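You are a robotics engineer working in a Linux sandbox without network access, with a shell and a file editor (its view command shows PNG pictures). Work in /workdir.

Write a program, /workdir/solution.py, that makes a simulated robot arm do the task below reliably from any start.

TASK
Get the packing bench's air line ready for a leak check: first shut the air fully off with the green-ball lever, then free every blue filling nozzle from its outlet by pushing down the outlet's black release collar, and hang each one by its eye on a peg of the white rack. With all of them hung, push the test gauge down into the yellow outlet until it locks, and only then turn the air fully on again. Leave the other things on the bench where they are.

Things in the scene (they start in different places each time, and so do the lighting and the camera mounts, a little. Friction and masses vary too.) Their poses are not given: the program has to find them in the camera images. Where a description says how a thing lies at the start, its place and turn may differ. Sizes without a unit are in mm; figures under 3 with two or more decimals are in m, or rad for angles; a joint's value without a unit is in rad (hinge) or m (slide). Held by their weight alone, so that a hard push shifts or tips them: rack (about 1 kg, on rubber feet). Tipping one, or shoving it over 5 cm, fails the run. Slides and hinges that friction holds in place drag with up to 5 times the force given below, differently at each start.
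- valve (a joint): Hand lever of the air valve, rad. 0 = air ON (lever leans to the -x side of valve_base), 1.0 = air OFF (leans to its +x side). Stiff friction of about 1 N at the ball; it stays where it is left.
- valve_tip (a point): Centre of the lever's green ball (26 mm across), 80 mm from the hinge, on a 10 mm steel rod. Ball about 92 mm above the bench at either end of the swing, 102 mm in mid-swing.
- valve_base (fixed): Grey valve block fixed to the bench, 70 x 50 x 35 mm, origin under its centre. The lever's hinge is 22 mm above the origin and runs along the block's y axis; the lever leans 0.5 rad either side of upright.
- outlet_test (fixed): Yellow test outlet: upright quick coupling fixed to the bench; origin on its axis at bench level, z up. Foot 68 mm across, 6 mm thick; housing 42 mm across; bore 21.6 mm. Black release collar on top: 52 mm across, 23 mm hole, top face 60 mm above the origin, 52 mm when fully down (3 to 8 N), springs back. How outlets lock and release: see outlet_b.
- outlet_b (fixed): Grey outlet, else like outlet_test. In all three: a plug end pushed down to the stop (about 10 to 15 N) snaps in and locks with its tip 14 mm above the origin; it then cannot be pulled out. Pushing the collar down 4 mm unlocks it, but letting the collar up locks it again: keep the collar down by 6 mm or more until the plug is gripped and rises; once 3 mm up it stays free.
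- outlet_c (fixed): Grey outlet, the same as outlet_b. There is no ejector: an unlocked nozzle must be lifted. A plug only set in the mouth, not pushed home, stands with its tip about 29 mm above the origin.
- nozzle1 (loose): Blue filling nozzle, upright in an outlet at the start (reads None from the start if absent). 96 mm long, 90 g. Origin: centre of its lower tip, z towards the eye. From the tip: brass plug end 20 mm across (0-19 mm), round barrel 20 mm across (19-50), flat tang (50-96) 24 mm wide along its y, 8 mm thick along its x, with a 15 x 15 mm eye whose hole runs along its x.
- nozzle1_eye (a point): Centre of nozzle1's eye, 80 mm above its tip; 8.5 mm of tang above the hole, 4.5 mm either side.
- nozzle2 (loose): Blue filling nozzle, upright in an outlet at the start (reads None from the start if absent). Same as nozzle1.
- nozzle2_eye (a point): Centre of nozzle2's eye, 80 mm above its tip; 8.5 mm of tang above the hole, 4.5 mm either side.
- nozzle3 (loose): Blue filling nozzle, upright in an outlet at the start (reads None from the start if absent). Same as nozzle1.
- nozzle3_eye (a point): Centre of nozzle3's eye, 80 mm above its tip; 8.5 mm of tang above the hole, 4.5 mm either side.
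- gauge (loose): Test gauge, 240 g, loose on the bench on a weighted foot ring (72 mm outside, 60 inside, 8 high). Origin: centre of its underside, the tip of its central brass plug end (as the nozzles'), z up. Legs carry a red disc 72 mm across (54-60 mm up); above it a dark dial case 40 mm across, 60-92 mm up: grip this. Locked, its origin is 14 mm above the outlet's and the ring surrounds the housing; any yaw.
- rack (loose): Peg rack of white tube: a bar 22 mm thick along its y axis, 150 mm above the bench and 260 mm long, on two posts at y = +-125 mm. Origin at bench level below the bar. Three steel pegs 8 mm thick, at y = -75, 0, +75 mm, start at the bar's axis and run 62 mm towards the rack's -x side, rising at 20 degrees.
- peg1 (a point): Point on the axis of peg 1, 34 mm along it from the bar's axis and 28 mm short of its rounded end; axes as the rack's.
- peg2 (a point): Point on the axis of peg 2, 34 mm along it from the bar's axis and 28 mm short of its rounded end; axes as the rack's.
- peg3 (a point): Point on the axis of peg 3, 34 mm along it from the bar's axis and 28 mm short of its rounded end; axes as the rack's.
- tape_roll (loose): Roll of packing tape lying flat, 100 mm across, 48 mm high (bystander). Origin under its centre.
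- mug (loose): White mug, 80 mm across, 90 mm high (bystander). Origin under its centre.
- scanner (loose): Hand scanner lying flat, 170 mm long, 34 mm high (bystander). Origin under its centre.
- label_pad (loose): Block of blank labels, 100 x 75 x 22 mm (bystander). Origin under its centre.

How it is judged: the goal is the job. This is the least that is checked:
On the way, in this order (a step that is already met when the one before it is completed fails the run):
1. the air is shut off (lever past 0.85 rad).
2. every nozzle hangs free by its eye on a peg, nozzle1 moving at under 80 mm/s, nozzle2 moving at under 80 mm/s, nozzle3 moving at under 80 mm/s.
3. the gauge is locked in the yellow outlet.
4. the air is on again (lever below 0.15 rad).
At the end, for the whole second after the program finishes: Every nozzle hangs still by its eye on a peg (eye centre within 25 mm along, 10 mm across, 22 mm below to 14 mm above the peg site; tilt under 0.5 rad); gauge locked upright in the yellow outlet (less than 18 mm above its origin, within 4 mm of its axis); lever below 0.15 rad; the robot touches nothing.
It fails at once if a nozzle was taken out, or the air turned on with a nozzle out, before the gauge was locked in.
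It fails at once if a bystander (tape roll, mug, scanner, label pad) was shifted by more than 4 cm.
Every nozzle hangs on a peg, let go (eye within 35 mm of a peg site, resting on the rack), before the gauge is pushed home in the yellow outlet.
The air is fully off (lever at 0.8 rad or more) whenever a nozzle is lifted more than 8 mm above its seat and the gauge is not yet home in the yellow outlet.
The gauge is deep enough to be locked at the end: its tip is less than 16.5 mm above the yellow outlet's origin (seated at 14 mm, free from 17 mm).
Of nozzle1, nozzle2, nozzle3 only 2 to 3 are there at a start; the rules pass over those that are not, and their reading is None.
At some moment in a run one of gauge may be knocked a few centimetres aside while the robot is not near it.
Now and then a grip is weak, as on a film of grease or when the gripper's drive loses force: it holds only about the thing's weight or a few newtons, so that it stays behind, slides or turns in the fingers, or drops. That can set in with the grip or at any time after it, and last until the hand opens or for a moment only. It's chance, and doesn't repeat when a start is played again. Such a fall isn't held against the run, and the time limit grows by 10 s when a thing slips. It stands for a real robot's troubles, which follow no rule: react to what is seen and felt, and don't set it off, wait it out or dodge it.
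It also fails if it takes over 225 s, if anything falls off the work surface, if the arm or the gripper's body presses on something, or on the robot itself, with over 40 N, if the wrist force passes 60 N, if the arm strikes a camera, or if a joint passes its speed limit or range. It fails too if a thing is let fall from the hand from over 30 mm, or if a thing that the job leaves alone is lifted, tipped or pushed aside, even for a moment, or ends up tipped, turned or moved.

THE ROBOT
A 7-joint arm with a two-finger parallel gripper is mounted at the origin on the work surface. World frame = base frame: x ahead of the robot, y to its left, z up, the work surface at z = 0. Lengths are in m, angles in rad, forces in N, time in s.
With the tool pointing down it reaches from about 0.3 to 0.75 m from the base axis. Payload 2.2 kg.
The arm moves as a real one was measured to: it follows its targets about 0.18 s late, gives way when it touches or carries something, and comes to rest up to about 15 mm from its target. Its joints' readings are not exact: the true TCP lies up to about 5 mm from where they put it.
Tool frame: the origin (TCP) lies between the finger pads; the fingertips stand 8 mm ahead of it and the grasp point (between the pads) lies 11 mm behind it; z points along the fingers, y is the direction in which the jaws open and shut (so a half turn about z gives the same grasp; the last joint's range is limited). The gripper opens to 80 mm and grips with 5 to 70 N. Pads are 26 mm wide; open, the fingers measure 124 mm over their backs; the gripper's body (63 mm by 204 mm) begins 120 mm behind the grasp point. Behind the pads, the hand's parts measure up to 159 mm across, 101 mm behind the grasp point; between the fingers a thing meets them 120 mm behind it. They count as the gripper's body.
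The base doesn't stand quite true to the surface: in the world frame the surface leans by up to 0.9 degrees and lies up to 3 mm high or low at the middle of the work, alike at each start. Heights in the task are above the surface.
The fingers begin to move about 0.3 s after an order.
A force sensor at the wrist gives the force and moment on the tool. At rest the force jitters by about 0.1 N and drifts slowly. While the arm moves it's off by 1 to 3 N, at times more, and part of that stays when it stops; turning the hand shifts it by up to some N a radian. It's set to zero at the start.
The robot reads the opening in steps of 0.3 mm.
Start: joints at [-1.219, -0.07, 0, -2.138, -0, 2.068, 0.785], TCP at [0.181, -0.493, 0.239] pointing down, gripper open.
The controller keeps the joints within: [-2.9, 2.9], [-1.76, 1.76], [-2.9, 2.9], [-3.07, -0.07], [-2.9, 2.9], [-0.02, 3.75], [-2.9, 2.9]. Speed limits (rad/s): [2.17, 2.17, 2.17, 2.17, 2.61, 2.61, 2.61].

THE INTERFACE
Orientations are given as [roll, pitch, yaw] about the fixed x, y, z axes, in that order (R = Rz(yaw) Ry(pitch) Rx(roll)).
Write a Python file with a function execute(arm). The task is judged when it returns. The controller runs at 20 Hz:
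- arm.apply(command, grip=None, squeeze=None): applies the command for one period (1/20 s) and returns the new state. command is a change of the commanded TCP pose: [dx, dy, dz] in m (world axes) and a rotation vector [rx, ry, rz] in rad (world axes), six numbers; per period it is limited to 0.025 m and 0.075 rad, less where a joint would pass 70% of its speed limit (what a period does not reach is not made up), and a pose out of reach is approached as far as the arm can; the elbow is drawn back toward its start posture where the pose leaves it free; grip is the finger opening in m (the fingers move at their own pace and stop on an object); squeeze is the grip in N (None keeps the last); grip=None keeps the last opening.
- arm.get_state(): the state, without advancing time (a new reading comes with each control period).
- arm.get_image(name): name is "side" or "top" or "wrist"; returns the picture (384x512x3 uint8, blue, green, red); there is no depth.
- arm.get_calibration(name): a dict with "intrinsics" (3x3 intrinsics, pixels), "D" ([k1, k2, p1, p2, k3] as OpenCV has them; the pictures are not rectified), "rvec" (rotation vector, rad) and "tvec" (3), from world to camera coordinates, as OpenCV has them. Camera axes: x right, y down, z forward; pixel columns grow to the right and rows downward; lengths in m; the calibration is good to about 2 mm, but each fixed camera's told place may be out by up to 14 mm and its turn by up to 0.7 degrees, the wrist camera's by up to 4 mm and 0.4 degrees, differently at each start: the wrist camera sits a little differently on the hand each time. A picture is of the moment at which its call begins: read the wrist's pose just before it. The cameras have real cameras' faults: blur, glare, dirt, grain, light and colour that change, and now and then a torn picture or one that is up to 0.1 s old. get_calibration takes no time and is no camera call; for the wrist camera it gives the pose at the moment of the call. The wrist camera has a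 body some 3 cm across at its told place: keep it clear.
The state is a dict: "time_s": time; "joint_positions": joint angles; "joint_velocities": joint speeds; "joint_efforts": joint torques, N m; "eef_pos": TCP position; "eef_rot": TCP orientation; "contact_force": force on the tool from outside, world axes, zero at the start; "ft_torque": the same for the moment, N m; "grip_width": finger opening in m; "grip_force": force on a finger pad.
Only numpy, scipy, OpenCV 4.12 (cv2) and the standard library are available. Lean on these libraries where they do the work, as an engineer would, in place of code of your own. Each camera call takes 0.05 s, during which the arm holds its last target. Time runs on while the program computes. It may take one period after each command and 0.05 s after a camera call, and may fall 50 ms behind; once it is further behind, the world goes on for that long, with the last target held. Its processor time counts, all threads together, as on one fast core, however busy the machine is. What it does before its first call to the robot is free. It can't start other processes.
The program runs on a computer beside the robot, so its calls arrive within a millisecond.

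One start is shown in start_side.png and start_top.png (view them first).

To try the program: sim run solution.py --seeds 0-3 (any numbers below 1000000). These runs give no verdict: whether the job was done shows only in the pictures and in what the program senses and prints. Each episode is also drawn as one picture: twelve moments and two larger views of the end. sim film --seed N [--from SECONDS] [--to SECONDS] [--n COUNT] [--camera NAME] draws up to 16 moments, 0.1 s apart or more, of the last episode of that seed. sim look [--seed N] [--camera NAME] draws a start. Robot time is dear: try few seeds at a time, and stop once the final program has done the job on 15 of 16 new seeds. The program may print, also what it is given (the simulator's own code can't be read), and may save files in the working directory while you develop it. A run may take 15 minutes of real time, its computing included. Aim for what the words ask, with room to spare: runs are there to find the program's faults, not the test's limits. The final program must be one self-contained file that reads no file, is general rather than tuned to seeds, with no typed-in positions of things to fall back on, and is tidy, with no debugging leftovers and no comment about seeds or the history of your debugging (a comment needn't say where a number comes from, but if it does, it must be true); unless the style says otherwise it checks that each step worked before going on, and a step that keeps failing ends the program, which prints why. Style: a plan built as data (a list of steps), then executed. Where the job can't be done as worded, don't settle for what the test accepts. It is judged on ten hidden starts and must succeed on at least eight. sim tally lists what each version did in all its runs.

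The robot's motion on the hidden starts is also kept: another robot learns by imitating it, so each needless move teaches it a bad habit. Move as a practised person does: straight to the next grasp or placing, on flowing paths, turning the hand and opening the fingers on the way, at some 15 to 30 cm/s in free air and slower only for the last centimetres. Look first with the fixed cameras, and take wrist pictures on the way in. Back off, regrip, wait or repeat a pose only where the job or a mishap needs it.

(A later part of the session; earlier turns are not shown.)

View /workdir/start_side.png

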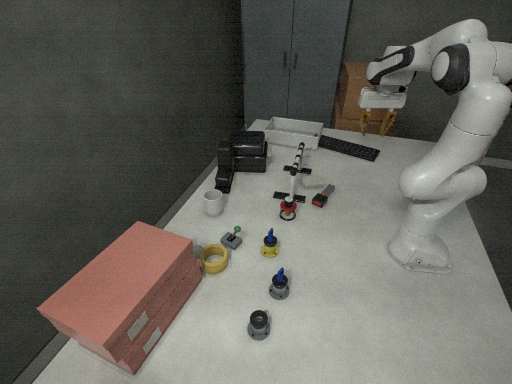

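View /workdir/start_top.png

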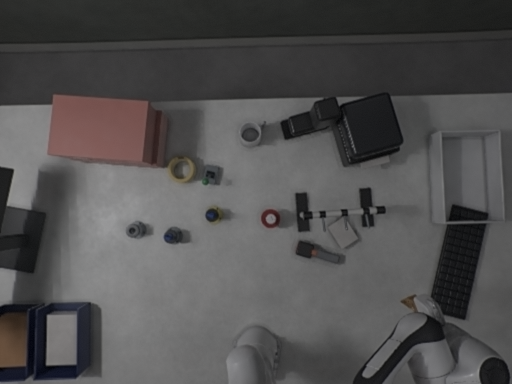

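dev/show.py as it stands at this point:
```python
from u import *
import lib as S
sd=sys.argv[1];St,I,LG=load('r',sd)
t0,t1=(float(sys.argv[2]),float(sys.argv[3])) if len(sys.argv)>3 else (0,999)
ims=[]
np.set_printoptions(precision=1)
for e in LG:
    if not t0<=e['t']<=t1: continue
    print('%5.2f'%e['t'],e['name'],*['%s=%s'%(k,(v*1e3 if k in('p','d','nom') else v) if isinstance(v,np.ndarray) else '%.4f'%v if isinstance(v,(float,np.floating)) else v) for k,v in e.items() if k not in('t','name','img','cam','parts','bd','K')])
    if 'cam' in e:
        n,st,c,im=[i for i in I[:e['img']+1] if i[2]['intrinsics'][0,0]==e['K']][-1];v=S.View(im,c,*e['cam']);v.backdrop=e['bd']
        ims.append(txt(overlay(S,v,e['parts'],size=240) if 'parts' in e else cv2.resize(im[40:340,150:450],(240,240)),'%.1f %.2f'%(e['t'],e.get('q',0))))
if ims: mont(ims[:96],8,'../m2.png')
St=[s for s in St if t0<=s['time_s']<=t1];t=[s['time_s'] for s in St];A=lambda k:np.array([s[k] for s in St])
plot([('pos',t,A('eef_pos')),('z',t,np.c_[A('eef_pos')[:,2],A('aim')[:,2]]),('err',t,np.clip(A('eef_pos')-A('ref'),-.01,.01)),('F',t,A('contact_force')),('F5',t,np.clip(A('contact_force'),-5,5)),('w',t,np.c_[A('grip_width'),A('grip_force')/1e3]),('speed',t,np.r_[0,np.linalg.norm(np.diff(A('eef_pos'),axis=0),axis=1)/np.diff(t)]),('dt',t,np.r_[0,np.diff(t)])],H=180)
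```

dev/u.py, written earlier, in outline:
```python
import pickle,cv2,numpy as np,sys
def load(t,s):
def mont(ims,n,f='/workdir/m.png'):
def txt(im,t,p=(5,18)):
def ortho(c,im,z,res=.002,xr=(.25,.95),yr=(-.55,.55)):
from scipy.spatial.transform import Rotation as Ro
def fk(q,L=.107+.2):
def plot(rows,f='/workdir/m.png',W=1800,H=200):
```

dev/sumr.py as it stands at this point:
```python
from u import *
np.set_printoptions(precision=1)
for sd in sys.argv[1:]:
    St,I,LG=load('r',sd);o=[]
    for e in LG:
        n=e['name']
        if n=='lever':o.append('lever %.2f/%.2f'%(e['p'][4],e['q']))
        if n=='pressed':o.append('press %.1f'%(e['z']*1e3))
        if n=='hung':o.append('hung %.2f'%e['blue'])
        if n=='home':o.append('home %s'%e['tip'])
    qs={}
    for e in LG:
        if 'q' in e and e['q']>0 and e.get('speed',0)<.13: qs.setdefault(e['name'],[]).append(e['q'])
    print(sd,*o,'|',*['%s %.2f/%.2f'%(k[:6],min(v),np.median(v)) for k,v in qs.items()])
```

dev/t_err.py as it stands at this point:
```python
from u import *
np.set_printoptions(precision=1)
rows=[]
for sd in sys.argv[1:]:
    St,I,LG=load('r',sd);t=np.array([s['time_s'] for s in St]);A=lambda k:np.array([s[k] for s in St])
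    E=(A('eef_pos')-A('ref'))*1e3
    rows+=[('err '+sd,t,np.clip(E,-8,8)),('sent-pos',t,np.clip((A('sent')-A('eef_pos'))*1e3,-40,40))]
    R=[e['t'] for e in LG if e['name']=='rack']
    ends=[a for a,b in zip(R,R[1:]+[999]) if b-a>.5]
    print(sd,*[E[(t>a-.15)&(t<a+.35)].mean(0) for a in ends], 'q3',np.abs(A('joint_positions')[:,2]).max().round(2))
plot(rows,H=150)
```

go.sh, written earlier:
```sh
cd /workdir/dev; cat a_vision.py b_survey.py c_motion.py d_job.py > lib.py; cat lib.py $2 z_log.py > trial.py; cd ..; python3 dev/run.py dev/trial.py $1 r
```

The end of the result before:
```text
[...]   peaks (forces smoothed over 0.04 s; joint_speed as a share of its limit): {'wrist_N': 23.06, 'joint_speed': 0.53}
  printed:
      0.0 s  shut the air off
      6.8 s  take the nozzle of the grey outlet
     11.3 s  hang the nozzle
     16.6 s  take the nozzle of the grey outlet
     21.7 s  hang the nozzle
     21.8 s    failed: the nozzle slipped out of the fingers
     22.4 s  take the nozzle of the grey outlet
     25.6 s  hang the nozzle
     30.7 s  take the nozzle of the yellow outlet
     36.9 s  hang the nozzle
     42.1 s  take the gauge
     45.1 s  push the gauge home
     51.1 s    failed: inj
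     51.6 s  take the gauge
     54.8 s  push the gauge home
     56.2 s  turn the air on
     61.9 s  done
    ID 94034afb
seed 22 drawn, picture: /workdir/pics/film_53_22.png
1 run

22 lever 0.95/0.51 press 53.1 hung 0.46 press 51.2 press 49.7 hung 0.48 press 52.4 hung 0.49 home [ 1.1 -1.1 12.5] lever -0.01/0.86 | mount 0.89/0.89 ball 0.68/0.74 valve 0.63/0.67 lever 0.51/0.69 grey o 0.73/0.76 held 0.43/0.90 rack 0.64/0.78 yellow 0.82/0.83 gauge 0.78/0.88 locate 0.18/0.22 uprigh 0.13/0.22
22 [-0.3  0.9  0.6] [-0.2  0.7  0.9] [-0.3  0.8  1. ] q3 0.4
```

```bash
cd /workdir/dev; python3 show.py 22 16 26 | cut -c1-170; cd ..;  sim film --seed 22 --from 40 --to 44 --n 8 --camera wrist
```

View /workdir/m.png

View /workdir/pics/part_6_22.png

```text
16.68 hung blue=0.4555
18.43 grey outlet p=[390.8 240.   -3.1 402.5] q=0.6468 seen=True speed=0.2585
18.73 grey outlet p=[390.6 244.8  -3.5 431.1] q=0.6130 seen=True speed=0.2751
18.93 grey outlet p=[390.3 244.8  -5.  363.8] q=0.7039 seen=True speed=0.1620
19.12 grey outlet p=[389.8 245.3  -2.7 470.2] q=0.7779 seen=True speed=0.0861
19.32 grey outlet p=[389.7 245.5  -2.3 458. ] q=0.7636 seen=True speed=0.0453
19.52 grey outlet p=[389.3 245.9  -2.1 461.8] q=0.7609 seen=True speed=0.0804
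20.38 pressed z=0.0512 f=[-5.1 -2.1 19.3]
21.77 held p=[-1.6 -0.9 -7.6 -1.  13.6  4.6] q=0.4265 nom=[ -0.2   0.  -34.    0.    0.    0. ]
22.43 again s={(0.0, np.float64(0.5235987755982988)): 0.8071518525608369, (0.015, np.float64(0.5235987755982988)): 0.7856109728037566} p=[389.7 245.5  -3.2 523.6]
22.62 grey outlet p=[391.3 243.5  -4.5 505.6] q=0.8107 seen=True speed=0.0181
22.82 grey outlet p=[391.  244.1  -6.  507.2] q=0.7451 seen=True speed=0.1441
23.02 grey outlet p=[390.5 244.4  -4.6 447.3] q=0.7636 seen=True speed=0.1533
23.23 grey outlet p=[390.  245.   -2.3 486.6] q=0.7433 seen=True speed=0.0892
23.43 grey outlet p=[389.5 245.6  -1.2 468.7] q=0.7307 seen=True speed=0.0986
24.32 pressed z=0.0497 f=[-3.6 -1.6 16. ]
25.73 held p=[ -3.   -0.4 -33.7  -0.8  19.5   1.7] q=0.9216 nom=[ -0.  -0. -34.   0.   0.   0.]
25.93 held p=[ -2.9  -0.5 -33.8  -0.7  17.5   0.2] q=0.9616 nom=[ -0.  -0. -34.   0.   0.   0.]
picture: /workdir/pics/part_6_22.png
```

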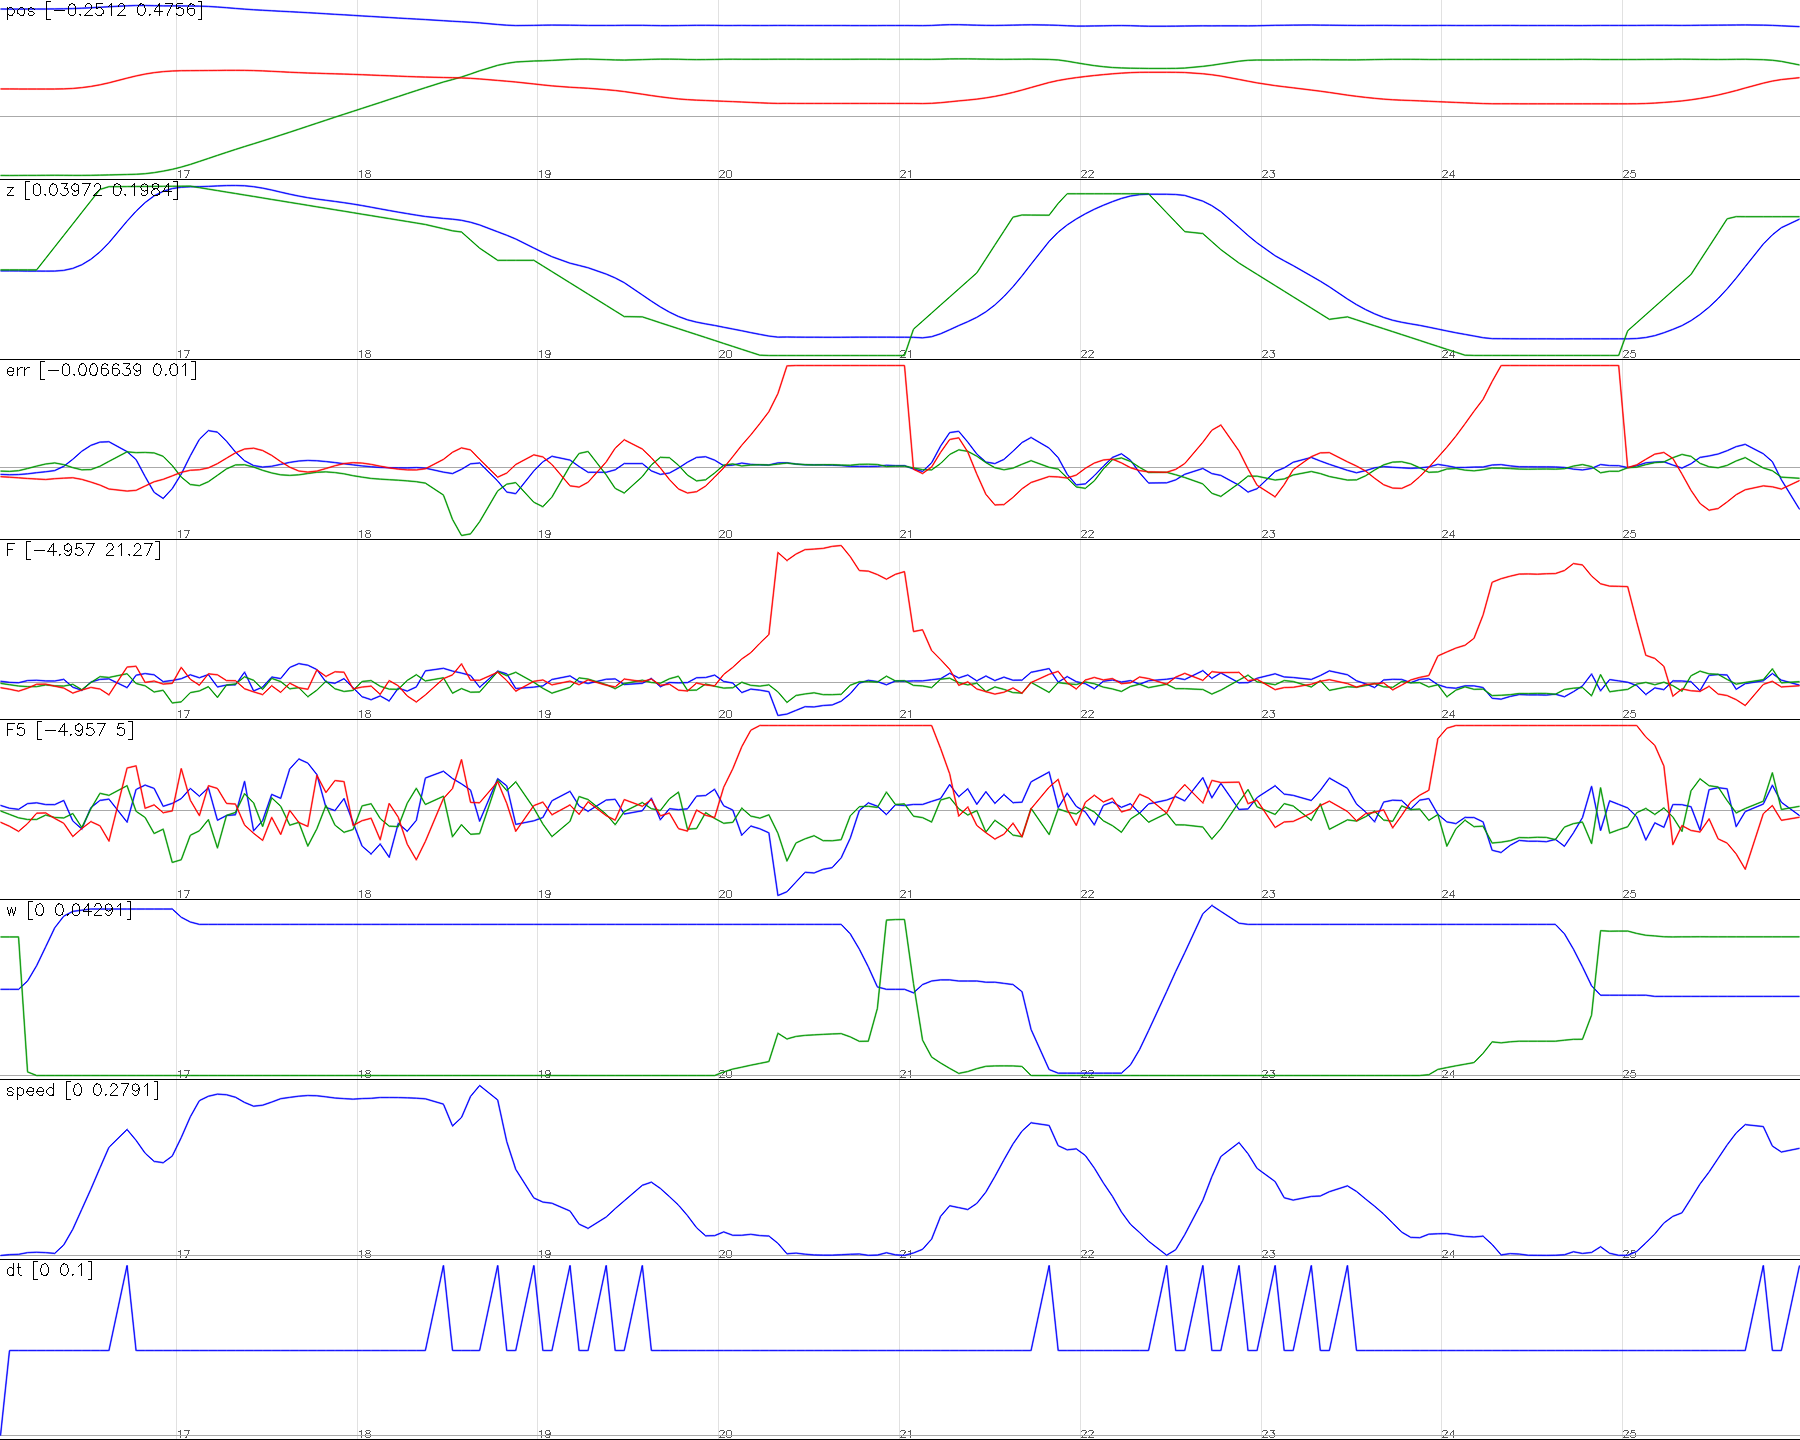

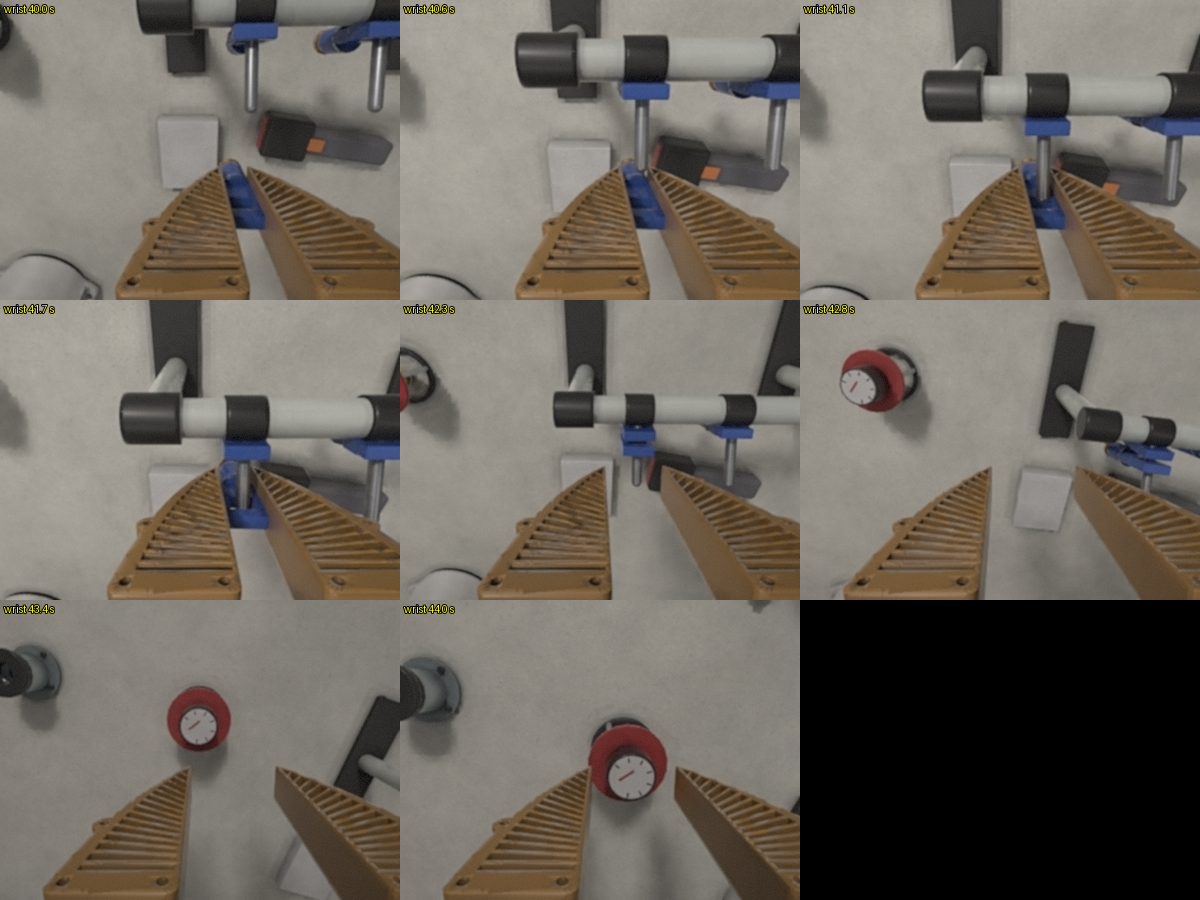

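```bash
cd /workdir/dev; cat t_plan.py; python3 - <<'E'
from u import *
d=load('still',0); print(type(d), len(d), type(d[1]) if isinstance(d,(list,tuple)) else d.keys())
E
```

```text
from u import *
import lib as S
from lib import *
out=[]
S.log=lambda n,**k: out.append((n,k.get('v',k.get('o')),k.get('room'))) if n in('yellow','turn') else None
class A:
    def __init__(s,d): s.d=d;s.k=0
    def get_state(s): return s.d['s']
    def get_image(s,n): s.k+=1;return s.d[n][1][s.k%len(s.d[n][1])]
    def get_calibration(s,n): return s.d[n][0]
if __name__=='__main__':
  for sd in range(30):
    out.clear();j=Job(A(load('still',sd)));v=j.valve
    t=j.roomy_turn([v.ball(a) for a in (0,.5,1)],.046,0,[v]);r=out[-1][2]
    w=j.gauge_in_the_way()
    try: g=j.roomy_turn([j.gauge.place+EZ*.075],.062,0,[j.gauge],(0.0, -0.35, 0.35, -0.5, 0.5, -0.62, 0.62, -0.74));rg=out[-1][2]
    except Failed: g=rg=np.nan
    print(sd,np.round(out[0][1]),len(j.with_nozzles),'valve %.1f %.3f'%(t[0],r),'gauge',np.round(j.in_rack_frame(j.gauge.place)[:2]),bool(w),np.array(g),'%.3f'%rg,j.free_pegs(),j.mug,j.clear_place(j.gauge.place)[:2] if w else '')
<class 'dict'> 4 dict_keys(['s', 'top', 'side', 'wrist'])
```

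```bash
cd /workdir/dev; cat a_vision.py b_survey.py c_motion.py d_job.py > lib.py; cat > t_gap.py <<'E'
from t_plan import *
ims=[]
for sd in range(30):
    d=load('still',sd);j=Job(A(d));y=j.yellow.place
    print(sd,'ball-yellow %.0f'%(norm((j.valve.ball()+EX*.077-y)[:2])*1e3),'ball-outlet %.0f'%min(norm((j.valve.ball()+EX*.077-o.place)[:2])*1e3 for o in j.outlets),end=' | ')
    ims.append(txt(ortho(d['top'][0],d['top'][1][0],.06,.003,(.28,.88),(-.48,.57)),sd))
mont(ims,5)
E
python3 t_gap.py
```

View /workdir/m.png

```text
0 ball-yellow 470 ball-outlet 178 | 1 ball-yellow 320 ball-outlet 193 | 2 ball-yellow 269 ball-outlet 164 | 3 ball-yellow 421 ball-outlet 272 | 4 ball-yellow 224 ball-outlet 216 | 5 ball-yellow 364 ball-outlet 341 | 6 ball-yellow 240 ball-outlet 154 | 7 ball-yellow 191 ball-outlet 191 | 8 ball-yellow 277 ball-outlet 216 | 9 ball-yellow 339 ball-outlet 203 | 10 ball-yellow 276 ball-outlet 226 | 11 ball-yellow 208 ball-outlet 194 | 12 ball-yellow 364 ball-outlet 303 | 13 ball-yellow 283 ball-outlet 223 | 14 ball-yellow 190 ball-outlet 128 | 15 ball-yellow 121 ball-outlet 121 | 16 ball-yellow 311 ball-outlet 134 | 17 ball-yellow 387 ball-outlet 138 | 18 ball-yellow 285 ball-outlet 285 | 19 ball-yellow 257 ball-outlet 257 | 20 ball-yellow 234 ball-outlet 216 | 21 ball-yellow 486 ball-outlet 206 | 22 ball-yellow 429 ball-outlet 332 | 23 ball-yellow 134 ball-outlet 134 | 24 ball-yellow 170 ball-outlet 170 | 25 ball-yellow 266 ball-outlet 266 | 26 ball-yellow 282 ball-outlet 237 | 27 ball-yellow 168 ball-outlet 168 | 28 ball-yellow 384 ball-outlet 149 | 29 ball-yellow 366 ball-outlet 259 |
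```

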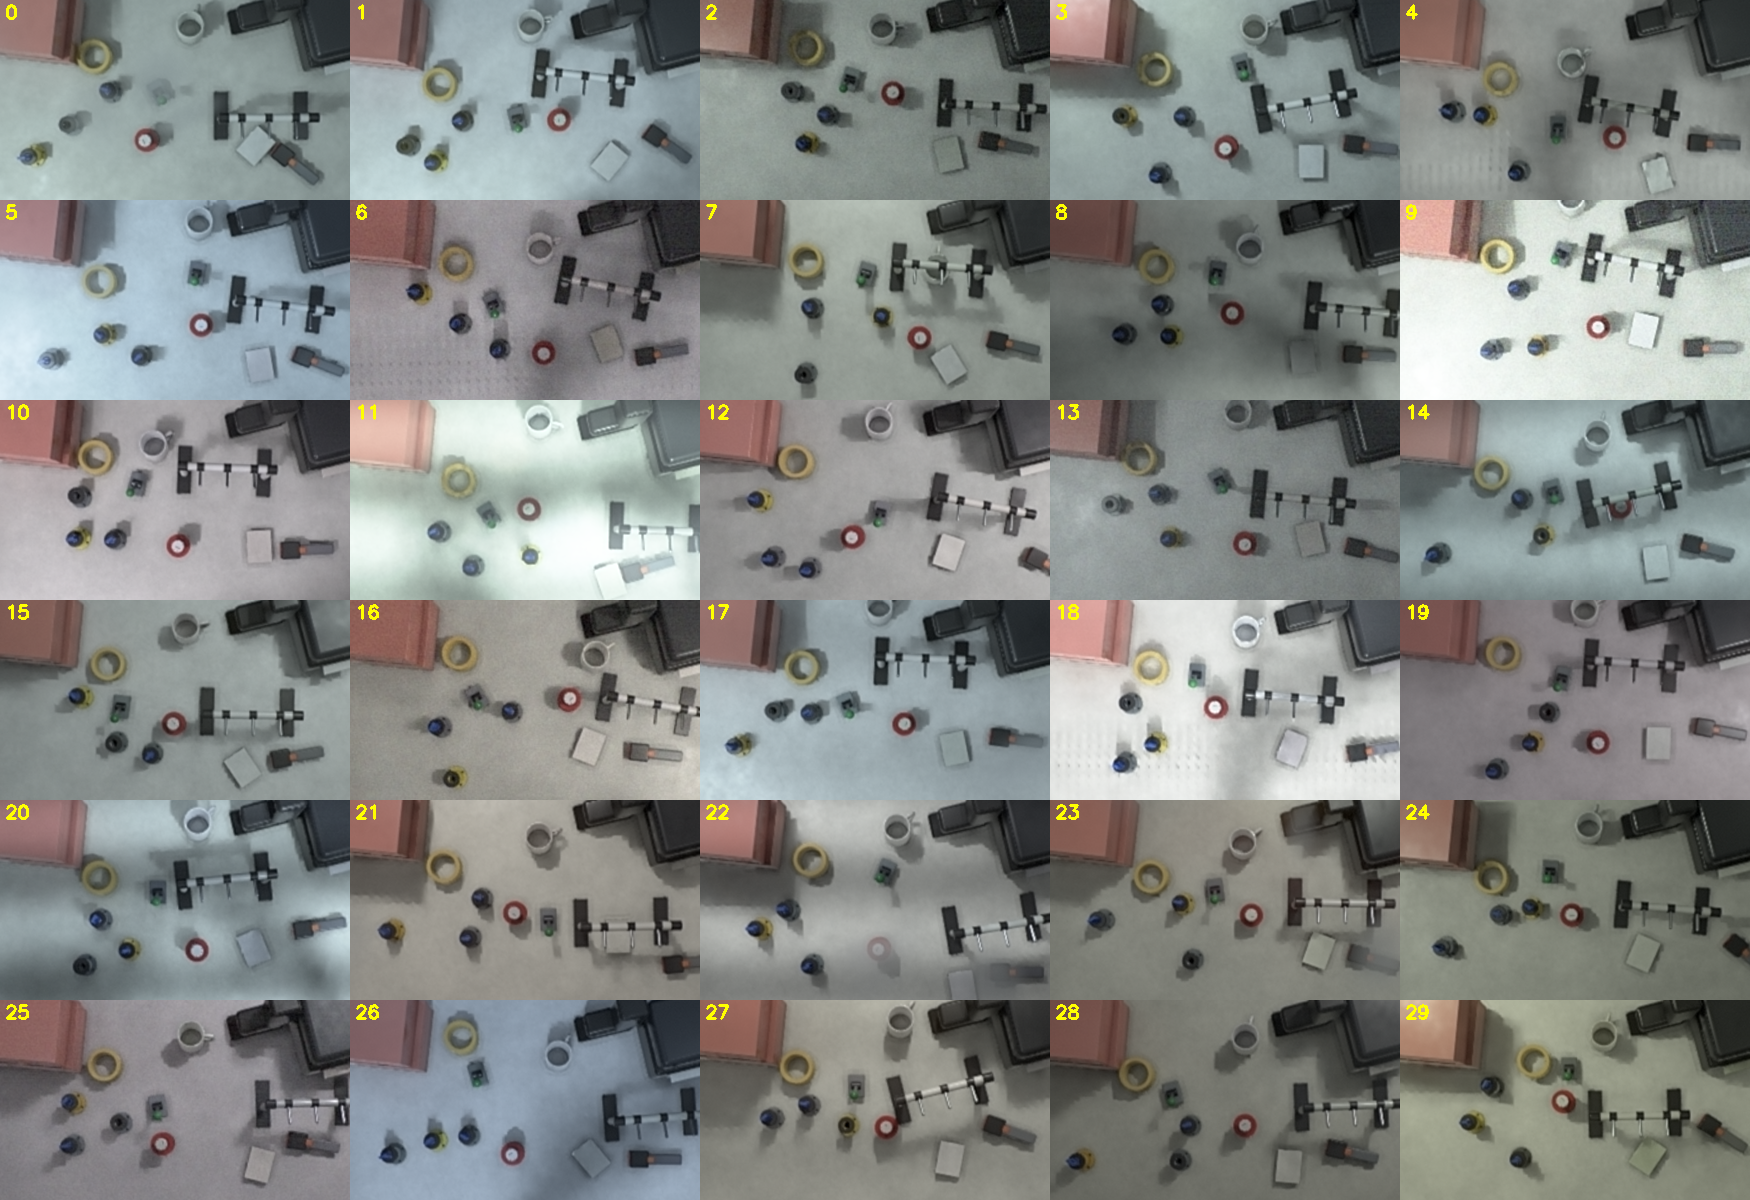

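```bash
cd /workdir/dev; cat > head.txt <<'E'
"""Get the packing bench's air line ready for a leak check.

The fixed cameras show where things are. On the way in to each of them, the wrist camera
refines its pose by fitting a shape model to the picture's edges. make_plan() lists the steps,
and run() carries them out; each step checks its own result and raises Failed if it is wrong.
"""
E
cat > build.sh <<'E'
cd /workdir/dev; cat head.txt a_vision.py b_survey.py c_motion.py d_job.py | grep -vE "^\s*log\(" > ../solution.py
E
bash build.sh; cd ..; python3 -m py_compile solution.py; python3 -m pyflakes solution.py 2>&1 | head; awk 'length>120{print FILENAME": "FNR}' solution.py; wc -l solution.py; grep -n "log(\|seed" solution.py
python3 - <<'E'
import re,ast,collections
s=open('/workdir/solution.py').read();c=collections.Counter(re.findall(r'[A-Za-z_]\w*',s))
t=ast.parse(s);names=set()
for n in ast.walk(t):
    if isinstance(n,(ast.FunctionDef,ast.ClassDef)): names.add(n.name)
    if isinstance(n,ast.Name) and isinstance(n.ctx,ast.Store): names.add(n.id)
    if isinstance(n,ast.Attribute) and isinstance(n.ctx,ast.Store): names.add(n.attr)
print([n for n in names if c[n]<2])
for f in ast.walk(t):
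    if isinstance(f,ast.FunctionDef):
        st={n.id for n in ast.walk(f) if isinstance(n,ast.Name) and isinstance(n.ctx,ast.Store)}|{a.arg for a in f.args.args}
        ld={n.id for n in ast.walk(f) if isinstance(n,ast.Name) and isinstance(n.ctx,ast.Load)}
        if st-ld-{'_','self'}: print(f.name,st-ld)
E
rm -rf __pycache__; bash dev/go.sh 100-103; cd dev; python3 sumr.py 100 101 102 103; python3 t_err.py 100 101 102 103
```

```text
1610 solution.py
['execute']
find_roll {'support'}
seed 100: ran (53.43 s, 0.23 s of it while the program computed)
  peaks (forces smoothed over 0.04 s; joint_speed as a share of its limit): {'wrist_N': 20.82, 'joint_speed': 0.52}
  printed:
      0.0 s  shut the air off
      7.1 s  take the nozzle of the grey outlet
     10.7 s    failed: the nozzle slipped out of the fingers
     11.3 s  take the nozzle of the grey outlet
     15.8 s  hang the nozzle
     20.1 s  take the nozzle of the grey outlet
     24.6 s  hang the nozzle
     28.8 s  take the nozzle of the yellow outlet
     33.9 s  hang the nozzle
     38.8 s  take the gauge
     41.9 s  push the gauge home
     46.9 s  turn the air on
     52.1 s  done
    ID f4a68b78
seed 101: ran (46.35 s, 0.3 s of it while the program computed)
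  peaks (forces smoothed over 0.04 s; joint_speed as a share of its limit): {'wrist_N': 20.48, 'joint_speed': 0.4}
  printed:
      0.0 s  shut the air off
      7.2 s  take the nozzle of the grey outlet
     11.4 s  hang the nozzle
     16.1 s  take the nozzle of the yellow outlet
     21.5 s  hang the nozzle
     26.9 s  take the gauge
     30.4 s  push the gauge home
     30.9 s    failed: the gauge slipped out of the fingers
     31.5 s  take the gauge
     34.6 s  push the gauge home
     39.3 s  turn the air on
     45.0 s  done
    ID c18ddb7f
seed 102: ran (2.12 s, 0.17 s of it while the program computed)
  peaks (forces smoothed over 0.04 s; joint_speed as a share of its limit): {'wrist_N': 0.11, 'joint_speed': 0.0}
  printed:
      0.0 s  shut the air off
      0.0 s    failed: there is no room for the hand
      0.6 s  shut the air off
      0.6 s    failed: there is no room for the hand
      0.7 s  shut the air off
      0.7 s    failed: there is no room for the hand
      0.7 s  shut the air off
      0.7 s    failed: there is no room for the hand
      0.8 s  shut the air off
      0.8 s    failed: there is no room for the hand
    stopped: 'shut the air off' failed 5 times; the last time, there is no room for the hand
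    ID ddaec981
seed 103: ran (38.28 s, 0.23 s of it while the program computed)
  peaks (forces smoothed over 0.04 s; joint_speed as a share of its limit): {'wrist_N': 23.0, 'joint_speed': 0.49}
  printed:
      0.0 s  shut the air off
      6.8 s  take the nozzle of the yellow outlet
     10.6 s  hang the nozzle
     14.3 s  take the nozzle of the grey outlet
     19.4 s  hang the nozzle
     24.5 s  take the gauge
     27.6 s  push the gauge home
     32.2 s  turn the air on
     36.9 s  done
    ID f19054e4
seed 100 drawn, picture: /workdir/pics/film_57_100.png
seed 101 drawn, picture: /workdir/pics/film_57_101.png
seed 102 drawn, picture: /workdir/pics/film_57_102.png
seed 103 drawn, picture: /workdir/pics/film_57_103.png
4 run

100 lever 0.97/0.66 press 50.5 press 51.5 hung 0.40 press 50.8 hung 0.43 press 51.0 hung 0.41 home [ 0.1 -0.1 13.2] lever -0.01/0.95 | mount 0.85/0.85 ball 0.53/0.80 valve 0.70/0.73 lever 0.66/0.80 grey o 0.53/0.64 held 0.42/0.73 rack 0.66/0.77 yellow 0.73/0.82 gauge 0.76/0.81
101 lever 0.96/0.26 press 51.3 hung 0.37 press 53.9 hung 0.49 home [ 0.  -0.4 11.9] lever -0.00/0.18 | mount 0.80/0.80 ball 0.51/0.71 valve 0.64/0.71 lever 0.18/0.22 grey o 0.71/0.72 held 0.52/0.74 rack 0.66/0.79 yellow 0.76/0.84 gauge 0.80/0.82 locate 0.27/0.27 uprigh 0.29/0.88
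102 | mount 0.85/0.85
103 lever 0.94/0.52 press 55.7 hung 0.34 press 53.8 hung 0.36 home [-0.2  0.1 11. ] lever 0.01/0.90 | mount 0.82/0.82 ball 0.56/0.64 valve 0.53/0.58 lever 0.52/0.71 yellow 0.75/0.87 held 0.56/0.78 rack 0.78/0.81 grey o 0.67/0.67 gauge 0.83/0.92
100 [-0.5  0.5  1. ] [-0.7  0.1  1. ] [-0.7  0.2  0.9] q3 0.41
101 [-0.1  0.8  0.3] [-0.2  0.7  1. ] q3 0.38
102 q3 0.0
103 [-0.4  0.1  0.8] [-0.6  0.5  0.7] q3 0.48
```

```bash
cd /workdir/dev; cat > t_102.py <<'E'
from t_plan import *
def still(sd):
    St,I,LG=load('r',sd);d={'s':I[0][1]}
    for n in ('top','side','wrist'):
        L=[i for i in I[:8] if i[0]==n];d[n]=(L[0][2],[i[3] for i in L])
    return d
if __name__=='__main__':
    d=still(sys.argv[1]);j=Job(A(d));v=j.valve
    print('valve',v.pose,'ball',v.ball(),'rack',j.rack.pose,'gauge',j.gauge.pose,[o.pose for o in j.outlets],j.mug)
    print('in rack',j.in_rack_frame(v.ball(0)),j.in_rack_frame(v.ball(1)))
    for yaw in np.arange(-1.6,2.4,.3): print(round(yaw,1),[[ (round(j.room([(v.ball(a),hand_down(yaw,l))],.046,[v])[0]*1e3)) for a in (0,.5,1)] for l in (0,-.3,.3)],reachable((v.ball(1),hand_down(yaw))))
    mont([cv2.resize(d[n][1][0],None,fx=1.8,fy=1.8) for n in('top','side')],2)
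E
python3 t_102.py 102
```

View /workdir/m.png

```text
valve [ 0.6944 -0.06    0.      0.      0.    ] ball [ 0.656  -0.06    0.0922] rack [ 0.703  -0.0862  0.     -0.1783] gauge [0.46  0.012 0.    0.   ] [array([ 0.392 ,  0.292 ,  0.    , -1.9199]), array([0.504, 0.324, 0.   , 0.   ]), array([0.476 , 0.224 , 0.    , 0.5236])] [-32.  34.  88.]
in rack [-50.909   17.4955  92.2066] [24.5828 31.1008 92.2066]
-1.6 [[-19, -14, -14], [-23, -14, -18], [-16, -14, -14]] True
-1.3 [[-19, -14, -14], [-22, -14, -17], [-18, -14, -14]] True
-1.0 [[-19, -14, -14], [-20, -14, -14], [-21, -14, -14]] True
-0.7 [[-19, -14, -14], [-18, -14, -14], [-22, -14, -11]] True
-0.4 [[-19, -14, -14], [-16, -12, -14], [-23, -14, -1]] True
-0.1 [[-18, -14, -9], [-14, -12, -14], [-21, -14, 4]] True
0.2 [[-17, -14, -14], [-13, -14, -14], [-20, -14, -10]] True
0.5 [[-17, -14, -14], [-13, -14, -14], [-20, -14, -14]] True
0.8 [[-17, -14, -14], [-13, -14, -16], [-20, -14, -14]] True
1.1 [[-18, -14, -14], [-14, -14, -18], [-21, -14, -14]] True
1.4 [[-19, -14, -14], [-16, -14, -14], [-22, -14, -16]] True
1.7 [[-19, -14, -15], [-17, -14, -14], [-23, -14, -18]] True
2.0 [[-19, -14, -14], [-20, -14, -14], [-21, -14, -14]] True
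2.3 [[-19, -14, -14], [-22, -14, -14], [-19, -14, -14]] True
```

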